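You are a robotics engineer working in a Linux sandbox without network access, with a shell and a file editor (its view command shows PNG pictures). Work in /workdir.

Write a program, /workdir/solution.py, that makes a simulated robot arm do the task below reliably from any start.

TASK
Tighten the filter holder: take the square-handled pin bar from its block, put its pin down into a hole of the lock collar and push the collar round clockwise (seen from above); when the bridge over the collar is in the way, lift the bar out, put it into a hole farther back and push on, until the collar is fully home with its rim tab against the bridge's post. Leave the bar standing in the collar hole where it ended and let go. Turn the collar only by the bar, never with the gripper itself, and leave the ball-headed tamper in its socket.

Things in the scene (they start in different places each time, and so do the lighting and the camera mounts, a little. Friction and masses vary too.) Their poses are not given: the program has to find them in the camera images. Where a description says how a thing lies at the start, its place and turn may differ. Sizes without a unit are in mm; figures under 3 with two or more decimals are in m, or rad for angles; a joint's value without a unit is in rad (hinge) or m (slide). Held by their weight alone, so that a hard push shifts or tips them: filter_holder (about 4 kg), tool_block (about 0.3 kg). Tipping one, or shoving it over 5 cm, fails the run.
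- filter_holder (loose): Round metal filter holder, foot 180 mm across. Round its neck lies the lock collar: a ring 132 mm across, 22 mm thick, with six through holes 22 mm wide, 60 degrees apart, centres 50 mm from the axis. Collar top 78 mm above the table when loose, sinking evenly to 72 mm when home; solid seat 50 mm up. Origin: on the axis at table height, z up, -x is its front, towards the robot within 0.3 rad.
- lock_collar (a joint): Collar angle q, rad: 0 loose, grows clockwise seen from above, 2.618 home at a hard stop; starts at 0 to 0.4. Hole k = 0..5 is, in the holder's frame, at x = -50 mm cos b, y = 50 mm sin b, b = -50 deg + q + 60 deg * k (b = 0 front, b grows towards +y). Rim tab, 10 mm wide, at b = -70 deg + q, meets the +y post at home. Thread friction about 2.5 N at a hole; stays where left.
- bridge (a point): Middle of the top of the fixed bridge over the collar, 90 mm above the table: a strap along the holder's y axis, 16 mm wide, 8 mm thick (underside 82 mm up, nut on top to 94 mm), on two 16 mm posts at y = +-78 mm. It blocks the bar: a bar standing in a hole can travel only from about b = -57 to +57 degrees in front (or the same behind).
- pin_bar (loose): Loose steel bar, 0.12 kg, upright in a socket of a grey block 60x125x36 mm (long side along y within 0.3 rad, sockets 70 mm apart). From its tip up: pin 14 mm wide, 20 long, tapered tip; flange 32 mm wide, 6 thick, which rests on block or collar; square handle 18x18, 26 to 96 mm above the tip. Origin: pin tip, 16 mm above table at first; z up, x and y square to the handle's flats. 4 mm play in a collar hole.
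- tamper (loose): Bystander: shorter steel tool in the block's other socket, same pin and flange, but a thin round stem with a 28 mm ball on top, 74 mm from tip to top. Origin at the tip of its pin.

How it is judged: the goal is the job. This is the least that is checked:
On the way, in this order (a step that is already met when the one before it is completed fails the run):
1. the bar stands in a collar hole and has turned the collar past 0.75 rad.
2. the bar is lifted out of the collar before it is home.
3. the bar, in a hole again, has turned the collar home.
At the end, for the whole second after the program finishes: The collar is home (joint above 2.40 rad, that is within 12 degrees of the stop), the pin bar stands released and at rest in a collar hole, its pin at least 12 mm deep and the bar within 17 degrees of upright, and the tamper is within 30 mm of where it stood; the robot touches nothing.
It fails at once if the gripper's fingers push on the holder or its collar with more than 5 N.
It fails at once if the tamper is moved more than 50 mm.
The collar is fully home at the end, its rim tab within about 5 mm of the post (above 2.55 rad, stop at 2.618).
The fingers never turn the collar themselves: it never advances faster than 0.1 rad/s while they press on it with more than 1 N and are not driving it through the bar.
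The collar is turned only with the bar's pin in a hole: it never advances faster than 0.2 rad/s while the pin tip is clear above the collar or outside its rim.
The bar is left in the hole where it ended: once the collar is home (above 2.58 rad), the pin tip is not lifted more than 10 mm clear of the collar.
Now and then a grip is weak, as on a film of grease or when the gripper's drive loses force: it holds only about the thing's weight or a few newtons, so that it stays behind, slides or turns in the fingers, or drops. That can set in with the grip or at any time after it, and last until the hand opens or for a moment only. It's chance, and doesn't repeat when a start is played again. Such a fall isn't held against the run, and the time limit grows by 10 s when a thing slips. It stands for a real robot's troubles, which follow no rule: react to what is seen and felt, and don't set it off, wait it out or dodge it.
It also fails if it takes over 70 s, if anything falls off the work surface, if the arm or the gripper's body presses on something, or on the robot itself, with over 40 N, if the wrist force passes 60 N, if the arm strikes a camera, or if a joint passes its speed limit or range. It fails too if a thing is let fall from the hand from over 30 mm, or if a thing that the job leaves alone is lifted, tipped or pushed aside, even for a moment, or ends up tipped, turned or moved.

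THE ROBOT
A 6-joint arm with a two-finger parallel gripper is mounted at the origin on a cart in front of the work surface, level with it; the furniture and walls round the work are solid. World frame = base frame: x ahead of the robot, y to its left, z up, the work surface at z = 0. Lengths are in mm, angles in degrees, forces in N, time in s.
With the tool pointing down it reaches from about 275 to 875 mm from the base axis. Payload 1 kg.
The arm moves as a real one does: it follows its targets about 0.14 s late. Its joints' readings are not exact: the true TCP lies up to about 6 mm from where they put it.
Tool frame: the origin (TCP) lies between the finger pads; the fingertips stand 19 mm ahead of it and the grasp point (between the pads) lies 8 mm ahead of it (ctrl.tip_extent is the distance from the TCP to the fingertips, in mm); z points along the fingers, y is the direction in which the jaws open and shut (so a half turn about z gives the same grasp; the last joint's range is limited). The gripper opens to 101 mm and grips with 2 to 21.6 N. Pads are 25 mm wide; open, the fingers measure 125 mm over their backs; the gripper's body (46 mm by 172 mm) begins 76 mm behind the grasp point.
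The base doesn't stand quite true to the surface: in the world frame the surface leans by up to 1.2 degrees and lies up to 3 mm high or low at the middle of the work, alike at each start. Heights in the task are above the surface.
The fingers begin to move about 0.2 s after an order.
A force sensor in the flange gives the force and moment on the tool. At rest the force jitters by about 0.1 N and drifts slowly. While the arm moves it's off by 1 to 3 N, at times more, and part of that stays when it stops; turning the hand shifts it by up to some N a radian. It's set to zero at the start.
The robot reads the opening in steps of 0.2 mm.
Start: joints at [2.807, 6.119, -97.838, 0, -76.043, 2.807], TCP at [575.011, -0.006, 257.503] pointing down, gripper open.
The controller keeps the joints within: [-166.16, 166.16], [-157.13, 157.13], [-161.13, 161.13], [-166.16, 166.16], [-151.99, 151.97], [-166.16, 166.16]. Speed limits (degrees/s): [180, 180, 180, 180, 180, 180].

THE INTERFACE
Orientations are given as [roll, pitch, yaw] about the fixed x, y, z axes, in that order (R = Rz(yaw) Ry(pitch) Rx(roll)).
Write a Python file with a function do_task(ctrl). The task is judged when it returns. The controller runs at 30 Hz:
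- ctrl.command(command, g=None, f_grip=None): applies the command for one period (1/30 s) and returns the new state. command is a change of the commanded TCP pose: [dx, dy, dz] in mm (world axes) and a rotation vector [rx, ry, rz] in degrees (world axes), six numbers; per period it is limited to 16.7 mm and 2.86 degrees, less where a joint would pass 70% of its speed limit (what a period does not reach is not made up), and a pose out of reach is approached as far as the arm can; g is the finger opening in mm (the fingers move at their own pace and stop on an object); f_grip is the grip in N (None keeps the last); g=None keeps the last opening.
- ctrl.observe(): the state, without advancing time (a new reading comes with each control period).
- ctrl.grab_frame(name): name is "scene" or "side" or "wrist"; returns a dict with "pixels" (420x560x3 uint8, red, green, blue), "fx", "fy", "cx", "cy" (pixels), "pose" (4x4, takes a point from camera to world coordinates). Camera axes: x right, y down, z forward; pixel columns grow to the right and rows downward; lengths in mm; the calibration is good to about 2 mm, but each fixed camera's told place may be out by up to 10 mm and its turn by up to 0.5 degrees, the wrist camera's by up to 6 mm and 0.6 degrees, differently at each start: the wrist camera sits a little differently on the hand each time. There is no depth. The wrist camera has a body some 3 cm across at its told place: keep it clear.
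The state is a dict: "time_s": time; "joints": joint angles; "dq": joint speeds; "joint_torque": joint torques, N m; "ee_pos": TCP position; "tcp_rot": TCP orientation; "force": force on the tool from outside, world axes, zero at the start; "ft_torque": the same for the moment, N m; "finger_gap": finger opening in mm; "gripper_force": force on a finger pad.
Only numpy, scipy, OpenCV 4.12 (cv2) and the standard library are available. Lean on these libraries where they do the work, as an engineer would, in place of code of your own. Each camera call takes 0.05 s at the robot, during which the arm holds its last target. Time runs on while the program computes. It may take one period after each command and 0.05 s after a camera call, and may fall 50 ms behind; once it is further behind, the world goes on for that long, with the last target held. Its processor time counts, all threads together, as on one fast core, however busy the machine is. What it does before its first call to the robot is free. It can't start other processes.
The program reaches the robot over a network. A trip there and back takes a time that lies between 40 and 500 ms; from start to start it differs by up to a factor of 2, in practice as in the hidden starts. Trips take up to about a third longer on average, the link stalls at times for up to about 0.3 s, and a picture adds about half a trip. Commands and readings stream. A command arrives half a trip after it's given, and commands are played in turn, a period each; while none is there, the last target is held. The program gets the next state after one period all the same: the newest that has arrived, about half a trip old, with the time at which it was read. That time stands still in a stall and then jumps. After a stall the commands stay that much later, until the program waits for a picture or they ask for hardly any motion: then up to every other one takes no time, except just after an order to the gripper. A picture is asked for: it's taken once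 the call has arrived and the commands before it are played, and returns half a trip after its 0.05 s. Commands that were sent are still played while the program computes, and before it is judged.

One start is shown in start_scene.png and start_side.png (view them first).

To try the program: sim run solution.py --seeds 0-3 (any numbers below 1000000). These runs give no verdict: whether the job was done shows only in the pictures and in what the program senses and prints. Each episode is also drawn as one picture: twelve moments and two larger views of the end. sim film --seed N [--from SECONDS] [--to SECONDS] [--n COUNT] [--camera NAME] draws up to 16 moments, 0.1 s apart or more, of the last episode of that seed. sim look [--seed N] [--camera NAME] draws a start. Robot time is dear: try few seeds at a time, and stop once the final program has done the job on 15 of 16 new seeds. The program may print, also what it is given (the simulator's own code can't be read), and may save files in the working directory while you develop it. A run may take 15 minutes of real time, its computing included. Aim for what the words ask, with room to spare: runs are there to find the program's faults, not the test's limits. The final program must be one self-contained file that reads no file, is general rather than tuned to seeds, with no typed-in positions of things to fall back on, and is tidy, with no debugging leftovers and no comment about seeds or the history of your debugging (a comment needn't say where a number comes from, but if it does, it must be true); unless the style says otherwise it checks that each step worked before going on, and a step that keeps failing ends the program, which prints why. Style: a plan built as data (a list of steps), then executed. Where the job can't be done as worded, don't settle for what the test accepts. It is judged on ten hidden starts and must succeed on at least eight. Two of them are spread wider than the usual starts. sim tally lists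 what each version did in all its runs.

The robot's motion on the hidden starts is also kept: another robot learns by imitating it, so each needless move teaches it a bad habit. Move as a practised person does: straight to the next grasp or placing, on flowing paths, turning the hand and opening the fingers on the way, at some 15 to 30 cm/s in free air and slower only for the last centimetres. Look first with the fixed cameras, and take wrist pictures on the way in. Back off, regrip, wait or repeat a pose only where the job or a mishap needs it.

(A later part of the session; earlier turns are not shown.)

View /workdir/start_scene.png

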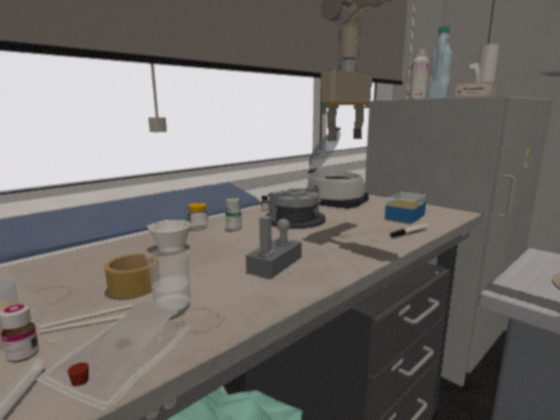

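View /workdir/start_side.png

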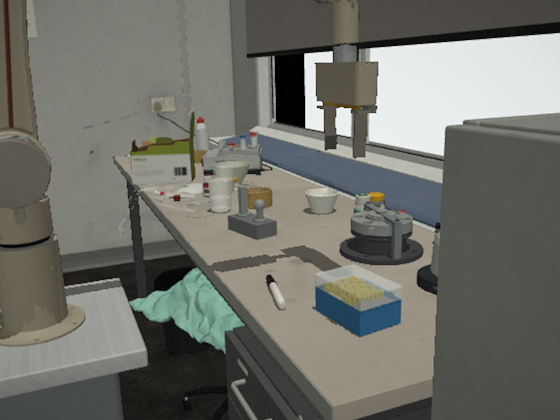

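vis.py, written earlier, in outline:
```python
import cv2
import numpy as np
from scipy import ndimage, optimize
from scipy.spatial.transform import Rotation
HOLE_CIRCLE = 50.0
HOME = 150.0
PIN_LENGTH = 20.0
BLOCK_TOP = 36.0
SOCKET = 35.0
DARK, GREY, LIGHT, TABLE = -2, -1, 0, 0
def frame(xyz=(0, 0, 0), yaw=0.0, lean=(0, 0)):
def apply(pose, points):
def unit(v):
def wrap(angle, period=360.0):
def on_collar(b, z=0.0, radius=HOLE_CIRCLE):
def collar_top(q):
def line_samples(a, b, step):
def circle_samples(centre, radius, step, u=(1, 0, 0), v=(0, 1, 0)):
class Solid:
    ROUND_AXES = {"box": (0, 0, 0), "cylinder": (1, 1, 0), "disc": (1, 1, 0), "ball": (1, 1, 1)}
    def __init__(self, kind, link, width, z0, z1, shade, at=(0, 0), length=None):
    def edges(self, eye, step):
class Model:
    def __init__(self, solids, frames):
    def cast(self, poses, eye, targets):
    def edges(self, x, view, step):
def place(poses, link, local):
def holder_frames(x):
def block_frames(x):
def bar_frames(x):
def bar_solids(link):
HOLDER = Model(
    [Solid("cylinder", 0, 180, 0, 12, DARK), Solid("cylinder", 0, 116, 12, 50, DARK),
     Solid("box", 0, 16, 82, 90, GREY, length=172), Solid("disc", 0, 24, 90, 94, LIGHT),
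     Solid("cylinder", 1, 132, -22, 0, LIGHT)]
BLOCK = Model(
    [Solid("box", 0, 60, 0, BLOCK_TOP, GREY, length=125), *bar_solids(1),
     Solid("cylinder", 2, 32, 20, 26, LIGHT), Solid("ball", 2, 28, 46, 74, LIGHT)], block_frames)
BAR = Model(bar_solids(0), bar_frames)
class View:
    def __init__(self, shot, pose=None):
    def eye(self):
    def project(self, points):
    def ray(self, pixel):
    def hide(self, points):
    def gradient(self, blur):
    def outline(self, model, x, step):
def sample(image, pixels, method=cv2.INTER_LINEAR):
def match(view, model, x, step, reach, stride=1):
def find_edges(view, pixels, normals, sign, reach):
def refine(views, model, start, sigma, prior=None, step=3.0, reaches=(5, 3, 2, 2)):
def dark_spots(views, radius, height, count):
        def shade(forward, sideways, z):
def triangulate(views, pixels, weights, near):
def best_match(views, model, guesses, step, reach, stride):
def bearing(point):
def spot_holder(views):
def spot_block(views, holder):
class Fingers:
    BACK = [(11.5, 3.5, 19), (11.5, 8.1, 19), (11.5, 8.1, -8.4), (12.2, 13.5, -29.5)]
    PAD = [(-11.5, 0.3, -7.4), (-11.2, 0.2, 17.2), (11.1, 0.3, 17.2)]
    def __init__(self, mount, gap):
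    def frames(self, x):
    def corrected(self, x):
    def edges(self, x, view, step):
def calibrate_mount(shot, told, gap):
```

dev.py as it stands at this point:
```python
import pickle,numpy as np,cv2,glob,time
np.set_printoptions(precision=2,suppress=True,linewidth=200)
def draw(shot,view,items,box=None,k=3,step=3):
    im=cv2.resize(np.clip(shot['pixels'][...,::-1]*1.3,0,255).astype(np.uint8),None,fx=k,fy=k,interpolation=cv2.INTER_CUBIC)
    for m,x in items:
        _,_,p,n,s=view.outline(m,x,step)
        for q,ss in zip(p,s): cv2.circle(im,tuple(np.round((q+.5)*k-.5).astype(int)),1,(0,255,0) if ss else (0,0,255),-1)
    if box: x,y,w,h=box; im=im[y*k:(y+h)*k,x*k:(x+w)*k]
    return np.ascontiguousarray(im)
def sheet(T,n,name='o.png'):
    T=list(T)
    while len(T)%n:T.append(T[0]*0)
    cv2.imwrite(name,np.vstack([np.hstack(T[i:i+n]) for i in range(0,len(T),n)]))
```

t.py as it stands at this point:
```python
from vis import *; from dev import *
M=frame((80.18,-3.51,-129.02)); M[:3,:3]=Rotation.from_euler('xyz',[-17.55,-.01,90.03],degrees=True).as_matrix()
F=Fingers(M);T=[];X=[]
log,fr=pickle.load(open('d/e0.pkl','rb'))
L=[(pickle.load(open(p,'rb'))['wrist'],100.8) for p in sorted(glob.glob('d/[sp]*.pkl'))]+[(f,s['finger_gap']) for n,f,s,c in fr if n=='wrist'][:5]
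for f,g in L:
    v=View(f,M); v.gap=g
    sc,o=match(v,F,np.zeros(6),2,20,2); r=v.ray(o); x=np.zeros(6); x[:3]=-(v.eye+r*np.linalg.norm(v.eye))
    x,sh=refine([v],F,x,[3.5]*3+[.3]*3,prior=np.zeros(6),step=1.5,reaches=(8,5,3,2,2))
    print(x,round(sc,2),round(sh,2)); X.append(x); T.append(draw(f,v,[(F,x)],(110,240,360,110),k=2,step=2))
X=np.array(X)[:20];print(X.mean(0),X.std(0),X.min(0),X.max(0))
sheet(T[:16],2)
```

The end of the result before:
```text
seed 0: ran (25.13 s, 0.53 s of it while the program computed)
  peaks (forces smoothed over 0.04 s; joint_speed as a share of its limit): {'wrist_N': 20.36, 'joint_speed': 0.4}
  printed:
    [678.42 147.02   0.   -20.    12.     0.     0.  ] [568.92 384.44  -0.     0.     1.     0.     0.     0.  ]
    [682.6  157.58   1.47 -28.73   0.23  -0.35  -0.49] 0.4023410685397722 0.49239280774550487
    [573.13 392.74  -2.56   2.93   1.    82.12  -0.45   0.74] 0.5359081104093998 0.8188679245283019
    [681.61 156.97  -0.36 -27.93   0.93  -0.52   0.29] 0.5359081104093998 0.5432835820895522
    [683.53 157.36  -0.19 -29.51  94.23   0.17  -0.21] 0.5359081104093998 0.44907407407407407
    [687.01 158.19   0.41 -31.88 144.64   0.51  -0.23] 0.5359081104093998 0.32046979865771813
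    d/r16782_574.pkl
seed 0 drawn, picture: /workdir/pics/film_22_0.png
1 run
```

```bash
cd /workdir; cat > t.py <<'E'
from vis import *; from dev import *
log,fr=pickle.load(open('d/r16782_574.pkl','rb'))
W=[np.clip(f['pixels'][...,::-1]*1.3,0,255).astype(np.uint8) for n,f,s,c in fr if n=='wrist'][1:]
sheet([cv2.resize(w[:360,110:470],None,fx=1.6,fy=1.6,interpolation=cv2.INTER_CUBIC) for w in W],3)
print([c for n,f,s,c in fr])
for i,(c,s,g) in list(enumerate(log))[75::5]:
    R=Rotation.from_euler('xyz',s['tcp_rot'],degrees=True).as_matrix(); b=np.array([1.95,9.8,0]); F=s['force']-(frame(yaw=s['tcp_rot'][2])[:3,:3]@b-b)
    print(i,round(s['time_s'],2),c[:3]+[575.01,0,257.5],round(c[5],1),s['ee_pos'],s['tcp_rot'][2].round(1),F@R,round(s['finger_gap'],1),round(s['gripper_force'],1))
E
python3 t.py
```

View /workdir/o.png

```text
[0, 0, 0, 62, 134, 197, 248, 325, 346, 513, 574]
75 4.49 [570.7  427.68 135.7 ] -3.3 [569.58 419.9  174.39] 13.8 [ 0.03 -0.41  0.13] 50.0 0.0
80 4.67 [570.86 428.41 111.31] -5.0 [571.27 424.25 161.69] 6.2 [-0.21  1.05 -0.36] 50.0 0.0
85 4.83 [570.86 428.41  91.88] -5.0 [571.49 427.59 141.25] -1.3 [-0.14  0.01  0.45] 50.0 0.0
90 4.97 [570.86 428.41  82.38] -5.0 [571.62 428.75 122.34] -4.2 [-0.13  0.54  0.29] 50.0 0.0
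95 5.17 [570.86 428.41  79.48] -5.0 [571.22 428.54  98.64] -4.9 [-0.91  1.64  1.  ] 50.0 0.0
100 5.34 [570.86 428.41  79.44] -5.0 [570.78 428.19  85.  ] -5.0 [-0.34 -0.34  0.17] 50.0 0.0
105 5.47 [570.86 428.41  79.44] -5.0 [571.09 428.51  81.28] -5.0 [-0.37 -0.07 -0.14] 50.0 0.0
110 5.67 [570.86 428.41  79.44] -5.0 [571.24 428.65  80.29] -5.0 [ 0.08 -0.1  -0.19] 49.5 0.0
115 5.83 [570.86 428.41  79.44] -5.0 [571.09 428.54  79.94] -5.0 [-0.2  -0.12  0.21] 31.0 0.0
120 5.98 [570.86 428.41  79.44] -5.0 [570.98 428.36  79.75] -5.0 [-0.23  0.03 -0.11] 18.5 21.0
125 6.16 [570.86 428.41  79.44] -5.0 [570.99 428.38  79.74] -4.9 [-0.06 -0.13 -0.17] 18.5 21.0
130 6.34 [570.86 428.41  79.44] -5.0 [570.99 428.39  79.73] -5.0 [ 0.05 -0.02 -0.19] 18.5 21.0
135 6.88 [570.86 428.41  79.65] -5.0 [571.   428.39  79.72] -5.0 [-0.06  0.11 -0.78] 18.5 21.0
140 7.06 [570.86 428.41  86.83] -5.0 [571.   428.39  79.72] -5.0 [ 0.07 -0.13 -0.94] 18.5 21.0
145 7.19 [570.86 428.41 110.08] -5.0 [571.   428.4   79.73] -5.0 [ 0.14 -0.09 -1.16] 18.5 21.0
150 7.38 [570.86 428.39 149.42] -5.0 [568.78 427.12  79.84] -5.0 [ 0.45 -0.47  1.73] 18.5 21.0
155 7.55 [572.64 420.32 182.61] -4.2 [568.01 426.41  97.03] -5.0 [ 0.31 -0.4   2.69] 18.5 21.0
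160 7.72 [580.2  386.11 188.37] -1.1 [570.64 428.47 137.71] -5.0 [-1.25 -1.03  2.65] 18.5 21.0
165 7.88 [589.18 345.43 187.34] 2.5 [571.52 426.66 173.96] -4.3 [-0.71 -2.25 -0.5 ] 18.5 21.0
170 8.06 [598.17 304.76 186.31] 6.2 [578.88 399.29 190.75] -1.9 [-0.22 -1.5   1.48] 18.5 21.0
175 8.22 [607.15 264.09 185.28] 9.9 [586.74 359.05 189.81] 1.5 [-0.96 -1.28  0.24] 18.5 21.0
180 8.38 [616.13 223.41 184.25] 13.6 [595.12 322.52 189.58] 4.7 [-1.05  0.9   1.25] 18.5 21.0
185 8.55 [625.12 182.74 183.22] 17.2 [604.57 279.74 188.56] 8.6 [0.07 0.23 1.74] 18.5 21.0
190 8.67 [632.64 148.66 182.36] 20.3 [610.94 251.27 188.  ] 11.1 [-0.24  0.67  2.74] 18.5 21.0
195 8.87 [634.39 140.76 182.16] 21.0 [621.78 202.47 186.87] 15.5 [-0.98 -0.84  2.88] 18.5 21.0
200 9.43 [634.47 140.72 180.31] 21.0 [634.63 141.77 184.02] 21.1 [ 0.14 -0.44  0.95] 18.5 21.0
205 9.62 [635.1  140.52 166.21] 21.1 [634.28 141.39 182.57] 21.1 [ 0.39 -0.15  0.88] 18.5 21.0
210 9.76 [635.67 140.31 150.08] 21.1 [634.63 141.16 181.83] 21.1 [-0.04  0.15  0.77] 18.5 21.0
215 9.95 [635.69 140.21 140.17] 21.1 [635.63 140.85 170.64] 21.1 [-0.12 -0.59  0.99] 18.5 21.0
220 10.12 [635.64 140.13 131.12] 21.1 [634.54 140.05 152.22] 21.1 [0.93 0.21 2.24] 18.5 21.0
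225 10.26 [635.61 140.08 125.86] 21.1 [635.47 140.14 143.63] 21.1 [-0.76 -0.51  1.5 ] 18.5 21.0
230 10.45 [635.61 140.08 125.49] 21.1 [635.82 140.18 133.65] 21.1 [ 0.12 -0.93  1.55] 18.5 21.0
235 10.59 [635.61 140.08 125.49] 21.1 [637.09 140.25 130.5 ] 21.2 [ 0.02  0.1  -1.74] 18.5 21.0
240 10.79 [635.61 140.08 125.49] 21.1 [637.52 140.37 130.35] 21.2 [-2.04 -0.4  -6.3 ] 18.5 21.0
245 10.93 [635.61 140.08 125.49] 21.1 [637.54 140.37 130.34] 21.2 [-1.98 -0.58 -6.51] 18.5 21.0
250 11.49 [635.5  140.42 125.47] 20.7 [637.53 140.38 130.33] 21.2 [-2.11 -0.54 -6.69] 18.5 21.0
255 11.64 [634.07 145.41 125.2 ] 14.8 [637.53 140.38 130.34] 21.2 [-2.27 -0.49 -6.72] 18.5 21.0
260 11.82 [632.59 154.27 124.71] 4.4 [637.54 140.5  130.34] 20.5 [-2.2  -0.52 -6.81] 18.5 21.0
265 11.99 [632.72 163.38 124.21] -6.1 [637.3  142.14 130.44] 15.3 [-1.83  2.34 -6.58] 18.5 21.0
270 12.11 [634.51 172.31 123.7 ] -16.6 [636.2  144.74 130.49] 8.9 [-2.04  5.09 -7.59] 18.5 21.0
275 12.31 [637.89 180.77 123.18] -27.1 [634.64 153.59 130.35] -3.5 [-2.23  6.19 -9.55] 18.5 21.1
280 12.49 [642.76 188.46 122.67] -37.6 [635.07 163.81 130.26] -15.0 [ -3.89   4.99 -10.88] 18.5 21.1
285 12.64 [648.96 195.14 122.16] -48.1 [636.98 171.97 130.19] -24.1 [ -3.95   6.27 -12.22] 18.5 21.1
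290 12.78 [656.26 200.58 121.65] -58.6 [639.9  179.12 130.12] -32.3 [ -3.22   6.24 -11.5 ] 18.6 21.1
295 12.96 [664.44 204.59 121.15] -69.1 [645.61 188.22 129.99] -43.5 [ -2.29   6.65 -13.81] 18.6 21.1
300 13.14 [671.74 206.88 120.74] -77.9 [652.98 195.79 129.82] -54.8 [ -1.12   6.89 -13.39] 18.6 21.1
305 13.32 [673.48 207.3  120.65] -79.9 [661.62 201.68 129.6 ] -66.3 [ -0.87   6.47 -13.49] 18.6 21.1
310 13.48 [673.48 207.3  120.65] -79.9 [669.22 205.08 129.28] -75.0 [ -2.28   6.99 -13.37] 18.6 21.1
315 13.62 [673.48 207.3  120.65] -79.9 [672.18 206.39 121.26] -78.8 [-0.58  1.49  1.9 ] 18.3 21.0
320 13.82 [673.48 207.3  120.65] -79.9 [672.49 206.67 120.05] -79.8 [-0.07  2.38 -0.74] 17.8 21.0
325 14.34 [673.47 207.29 120.66] -79.9 [672.67 206.64 119.49] -80.0 [-0.39  2.92 -2.67] 17.8 21.0
330 14.49 [672.22 207.06 123.8 ] -78.4 [672.72 206.64 119.57] -80.0 [-0.06  2.71 -1.93] 17.8 21.0
335 14.68 [671.03 206.94 139.27] -76.9 [672.74 206.63 119.64] -79.8 [-0.02  2.79 -1.05] 17.8 21.0
340 14.81 [671.09 207.08 154.53] -76.9 [672.42 206.69 120.45] -78.8 [-0.21  0.89  1.49] 17.8 21.0
345 15.01 [671.11 207.1  157.17] -76.9 [671.51 207.81 137.1 ] -77.2 [-0.35  1.19  2.26] 17.8 21.0
350 15.54 [669.92 205.86 157.09] -74.9 [671.18 207.56 157.26] -76.9 [-0.49  0.41  1.27] 17.8 21.0
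355 15.71 [664.33 200.03 156.74] -65.3 [670.76 207.42 156.69] -76.8 [-0.79 -0.62  1.08] 17.8 21.0
360 15.84 [657.55 192.95 156.32] -53.6 [670.82 206.95 157.49] -75.3 [-1.26 -0.35  1.46] 17.8 21.0
365 16.04 [650.77 185.88 155.9 ] -41.9 [665.38 201.11 157.35] -66.0 [ 0.42 -0.58  0.9 ] 17.8 21.0
370 16.18 [643.99 178.81 155.48] -30.3 [659.94 195.27 157.31] -56.6 [-0.12 -0.    0.64] 17.8 21.0
375 16.36 [637.47 172.   154.45] -19.0 [652.89 187.86 157.1 ] -44.4 [ 0.83 -0.17  1.73] 17.8 21.0
380 16.54 [634.52 168.92 146.42] -13.9 [645.5  180.08 156.87] -31.6 [-1.11 -0.62  1.42] 17.8 21.0
385 16.68 [634.46 168.85 136.32] -13.7 [640.67 174.84 156.63] -23.3 [-0.94 -0.8   0.45] 17.8 21.0
390 16.86 [634.49 168.87 127.25] -13.7 [636.91 170.39 152.03] -15.8 [0.5  0.   0.35] 17.8 21.0
395 17.02 [634.51 168.89 121.82] -13.7 [635.67 169.44 142.04] -14.0 [-0.51 -0.38 -0.26] 17.8 21.0
400 17.2 [634.52 168.91 121.39] -13.8 [634.75 169.04 130.6 ] -13.8 [0.13 0.21 1.44] 17.8 21.0
405 17.38 [635.29 171.41 121.28] -16.8 [636.56 169.56 129.87] -13.7 [-2.73  0.96 -7.85] 17.8 21.0
410 17.51 [638.4  179.07 120.93] -26.3 [636.61 169.58 129.83] -13.8 [-3.68  1.58 -9.42] 17.8 21.0
415 17.67 [643.16 186.84 120.55] -36.8 [636.79 170.03 129.82] -15.7 [ -4.9    1.83 -10.81] 17.8 21.0
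420 17.87 [649.27 193.61 120.17] -47.3 [637.98 173.91 129.78] -25.0 [ -4.26   5.18 -12.62] 17.8 21.0
425 18.03 [656.5  199.16 119.8 ] -57.8 [641.6  181.57 129.72] -35.2 [ -5.02   7.33 -13.97] 17.8 21.0
430 18.2 [663.63 202.97 119.47] -67.1 [647.37 189.63 129.62] -45.6 [ -3.48   8.64 -12.8 ] 17.8 21.0
435 18.37 [666.29 204.04 119.38] -70.3 [654.86 196.58 129.56] -56.0 [ -2.88   6.75 -15.49] 17.8 21.0
440 18.54 [667.1  204.26 119.38] -71.3 [660.31 200.44 129.41] -65.4 [ -3.     9.3  -16.02] 17.8 21.0
445 18.68 [667.91 204.47 119.38] -72.3 [661.01 201.19 129.17] -68.9 [ -2.88  11.13 -16.1 ] 18.0 21.1
450 18.88 [668.71 204.69 119.39] -73.2 [661.34 201.6  128.96] -70.7 [ -2.24  11.52 -16.22] 18.0 21.1
455 18.99 [669.52 204.9  119.39] -74.2 [661.49 201.74 128.87] -71.4 [ -1.38  12.17 -15.52] 18.0 21.1
460 19.18 [670.32 205.12 119.4 ] -75.1 [662.47 202.8  117.64] -72.6 [ 0.73  7.   -5.42] 17.8 21.0
465 19.36 [671.13 205.34 119.4 ] -76.1 [662.41 202.83 118.23] -73.6 [-1.06  7.1  -0.58] 17.8 21.0
470 19.53 [671.93 205.55 119.4 ] -77.1 [662.65 202.96 117.83] -74.6 [-1.53  7.01 -4.4 ] 17.8 21.0
475 19.71 [672.74 205.77 119.41] -78.0 [662.79 203.17 117.74] -75.6 [-1.31  7.79 -5.57] 17.8 21.0
480 19.85 [673.54 205.98 119.41] -79.0 [662.91 203.25 117.75] -76.4 [-1.04  8.58 -5.05] 17.8 21.0
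485 20.04 [674.34 206.19 119.41] -79.9 [663.12 203.32 117.78] -77.5 [-1.31  9.25 -5.89] 17.8 21.0
490 20.21 [674.81 206.32 119.42] -80.5 [663.29 203.38 117.77] -78.4 [-1.14  9.82 -6.01] 17.8 21.0
495 20.34 [674.85 206.33 119.42] -80.5 [663.44 203.44 117.75] -79.2 [-0.33 10.06 -6.16] 17.8 21.0
500 20.51 [674.85 206.33 119.42] -80.5 [663.8  203.57 117.72] -80.0 [-0.3  10.39 -6.03] 17.8 21.0
505 20.7 [674.85 206.33 119.42] -80.5 [666.24 204.12 117.79] -80.4 [-0.41  7.91 -4.75] 17.8 21.0
510 20.88 [674.85 206.33 119.42] -80.5 [666.26 204.12 117.8 ] -80.5 [-0.23  8.12 -5.16] 17.8 21.0
515 21.4 [674.66 206.25 119.42] -80.0 [666.25 204.13 117.8 ] -80.5 [-0.63  8.06 -5.18] 17.8 21.0
520 21.58 [672.72 205.35 119.46] -75.2 [666.25 204.13 117.79] -80.5 [-0.51  8.24 -4.91] 17.8 21.0
525 21.74 [671.83 204.93 119.48] -72.9 [666.23 204.08 117.76] -79.8 [-0.72  8.2  -5.04] 17.8 21.0
530 21.91 [671.83 204.93 119.48] -72.9 [665.92 203.89 117.74] -76.0 [-0.89  7.44 -5.51] 17.8 21.0
535 22.05 [671.83 204.93 119.48] -72.9 [665.69 203.8  117.76] -73.7 [-1.64  6.91 -4.29] 17.8 21.0
540 22.15 [671.83 204.93 119.48] -72.9 [665.64 203.78 117.75] -73.2 [-1.8   6.67 -3.7 ] 17.8 21.0
545 22.39 [671.83 204.93 119.48] -72.9 [670.87 204.5  117.3 ] -72.9 [-1.11  0.87  0.33] 37.3 0.0
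550 22.57 [671.82 204.92 120.48] -72.9 [671.77 204.81 118.4 ] -72.9 [-0.81  0.1  -0.03] 39.9 0.0
555 22.75 [671.77 204.79 134.8 ] -72.9 [671.45 204.71 118.54] -72.9 [-0.7   0.08  0.52] 39.9 0.0
560 22.88 [671.67 204.57 159.48] -72.9 [671.64 204.8  119.48] -72.9 [-1.2  -0.24  0.44] 39.9 0.0
565 23.08 [671.57 204.36 184.09] -72.9 [670.69 204.51 130.52] -72.9 [-1.09  1.09  0.55] 39.9 0.0
570 23.25 [671.52 204.23 198.04] -72.9 [672.19 204.85 155.92] -72.9 [-0.61  0.46  0.09] 39.9 0.1
```

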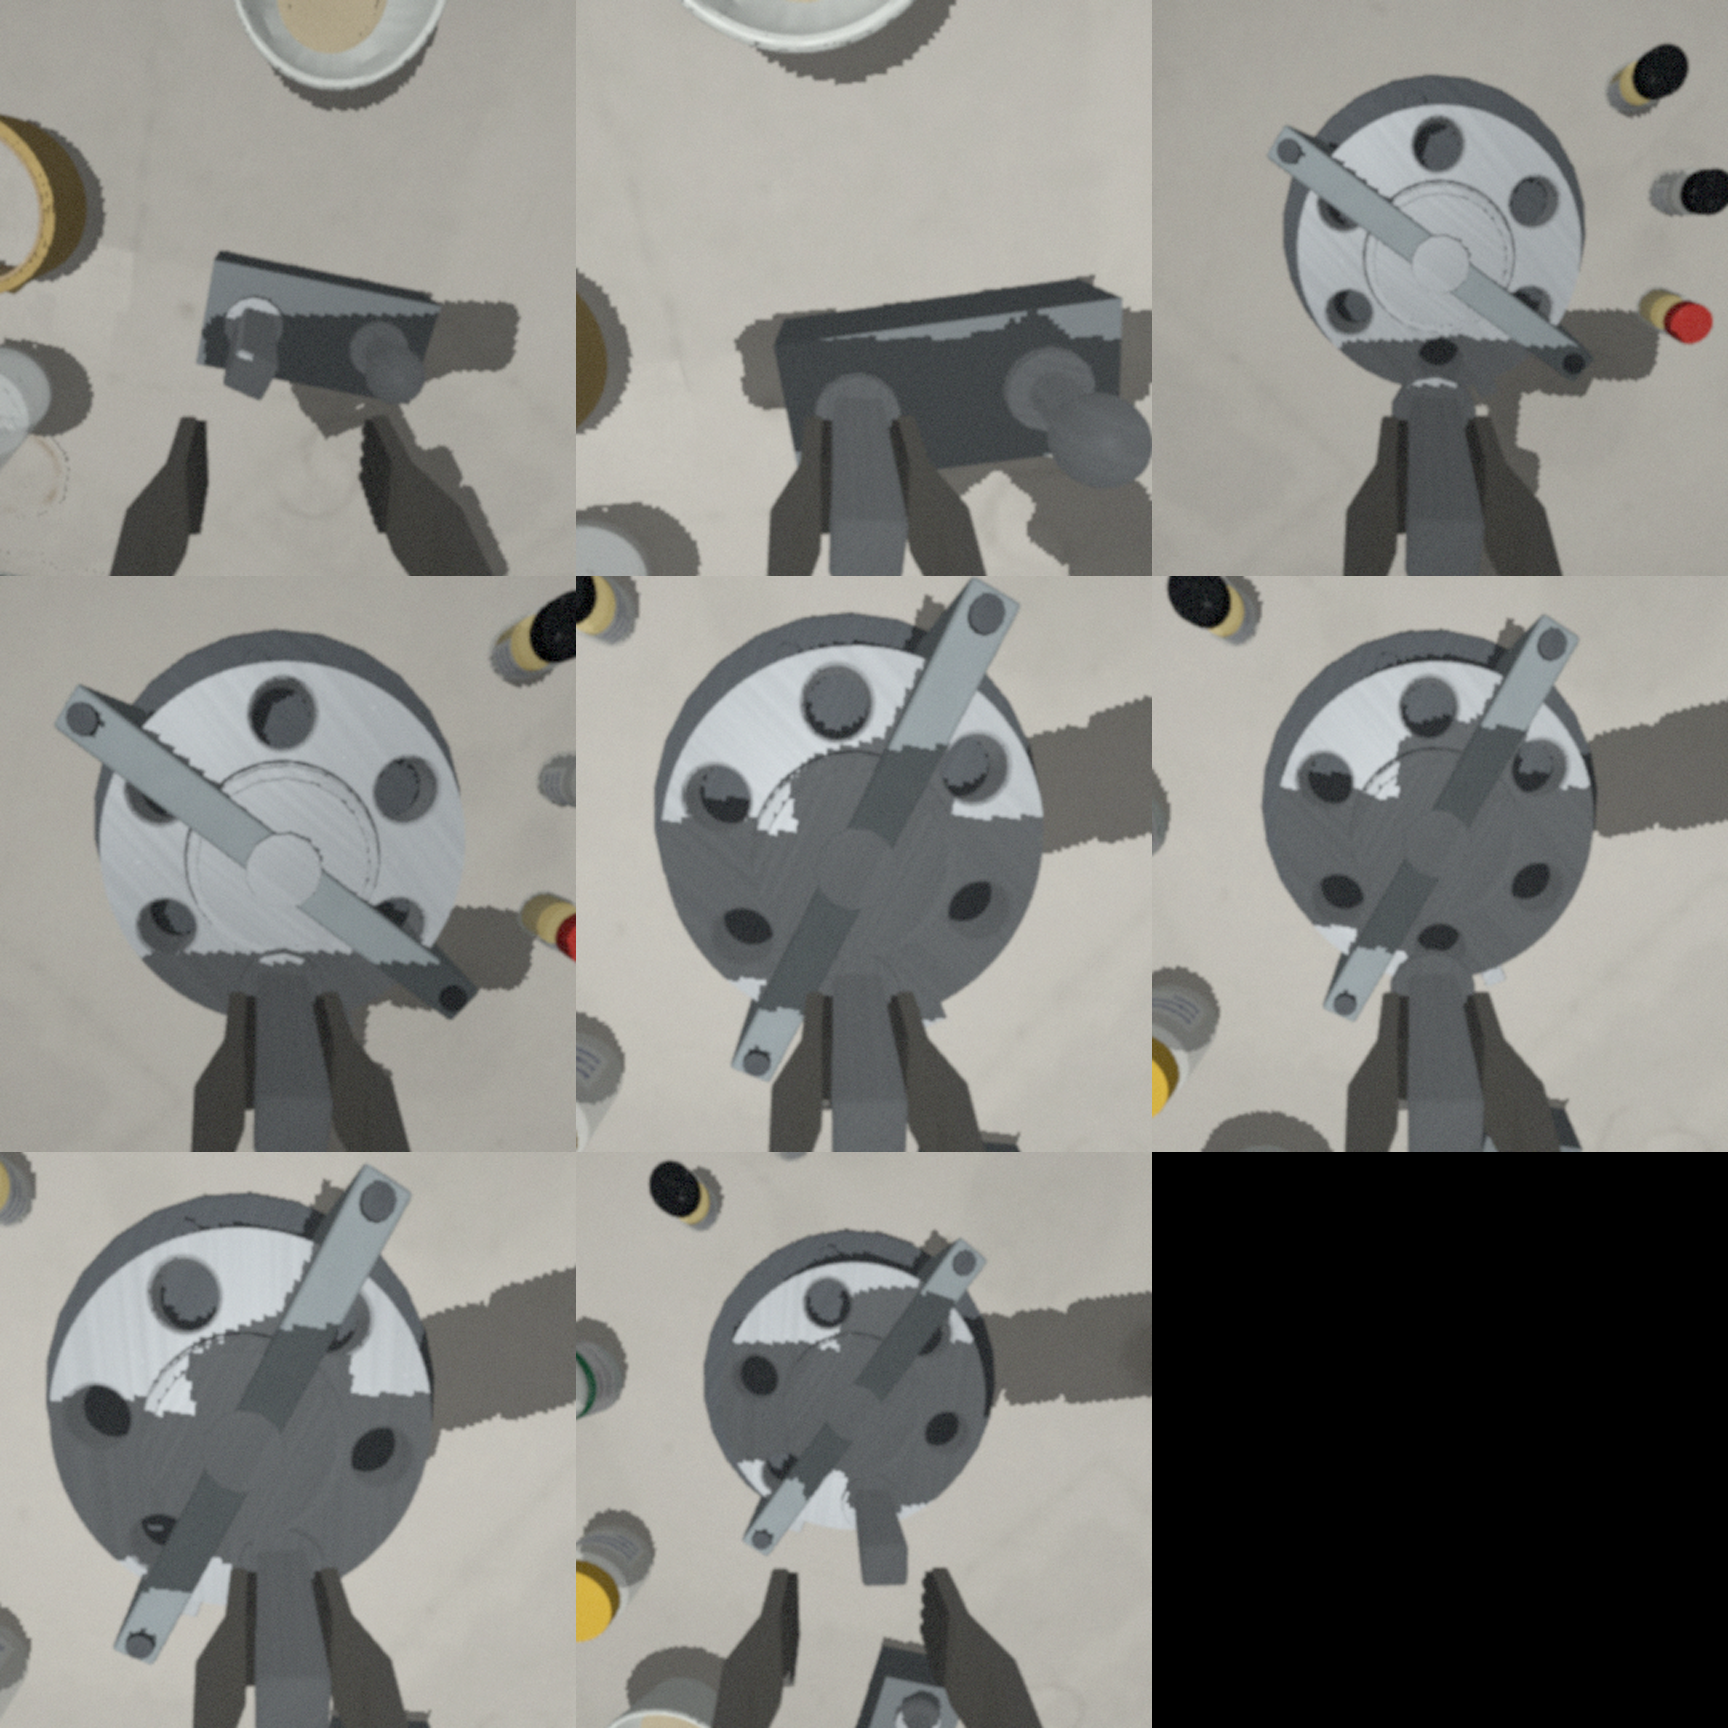

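```bash
cd /workdir; export OMP_NUM_THREADS=1; cat >> dev.py <<'E'
from scipy.spatial.transform import Rotation
TOLD=np.eye(4);TOLD[:3,3]=(80.18,-3.51,-129.02); TOLD[:3,:3]=Rotation.from_euler('xyz',[-17.55,-.01,90.03],degrees=True).as_matrix()
E
cat > t.py <<'E'
from vis import *; from dev import *
log,fr=pickle.load(open('d/e0.pkl','rb'))
W=[(f,s) for n,f,s,c in fr if n=='wrist']
mount,_=calibrate_mount(W[0][0],TOLD,100.8)
T=[]
for i in [0,3,4,6,7,8,9]:
    f,s=W[i]; v=View(f,f['pose']@np.linalg.inv(TOLD)@mount)
    x,sc=best_match([v],HOLDER,[[683,157,0,-16.3,12.3,0,0]],9,20,2)
    x,sh=refine([v],HOLDER,x,[10,10,4,1,1,.7,.7],reaches=(5,3,2,2)); print(i,x,sh)
    if i in(0,6,7,9):
        # top view rectified at z=80
        g=np.stack(np.meshgrid(np.arange(-45,45,.125),np.arange(-45,45,.125),[80.]),-1)[:,:,0]
        im=sample(f['pixels'],v.project(apply(holder_frames(x)[0],g)),cv2.INTER_CUBIC)[...,::-1].copy()
        for r in(30,34): 
            for a in range(0,360,10): cv2.circle(im,(int(360+r*8*np.cos(a/57.3)),int(360+r*8*np.sin(a/57.3))),1,(0,0,255),-1)
        print('  eye',apply(np.linalg.inv(holder_frames(x)[0]),v.eye))
        T.append(np.clip(im*1.4,0,255).astype(np.uint8))
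sheet(T,2)
log,fr=pickle.load(open('d/r16782_574.pkl','rb'))
W=[f['pixels'][...,::-1] for n,f,s,c in fr if n=='wrist']
sheet([cv2.resize(np.clip((cv2.GaussianBlur(w,(0,0),.8)[200:400,220:360].astype(float)-40)*4,0,255).astype(np.uint8),None,fx=4,fy=4,interpolation=cv2.INTER_CUBIC) for w in W[2:8]],3,'o2.png')
E
python3 t.py
```

View /workdir/o.png

View /workdir/o2.png

```text
0 [682.56 157.64   1.93 -16.72  12.24  -0.29  -0.43] 0.6781115879828327
  eye [  21.24 -153.    366.66]
3 [683.71 155.57  -3.   -16.3   12.33   0.17  -0.6 ] 0.8727272727272727
4 [683.37 154.9   -2.54 -16.46  12.63  -0.47  -0.42] 0.7477678571428571
6 [681.84 157.95   0.67 -16.47  12.36   0.18   0.18] 0.7784522003034902
  eye [ 18.12 -20.98 306.43]
7 [682.27 157.06   0.28 -16.62  12.17  -0.11  -0.42] 0.8389662027833003
  eye [ -0.01  -3.82 296.64]
8 [682.99 157.94   1.01 -16.61  12.18   0.24  -0.2 ] 0.6755070202808112
9 [682.12 157.98   0.9  -16.52  12.36   0.45  -0.02] 0.7517361111111112
  eye [ 17.45 -16.75 261.3 ]
```

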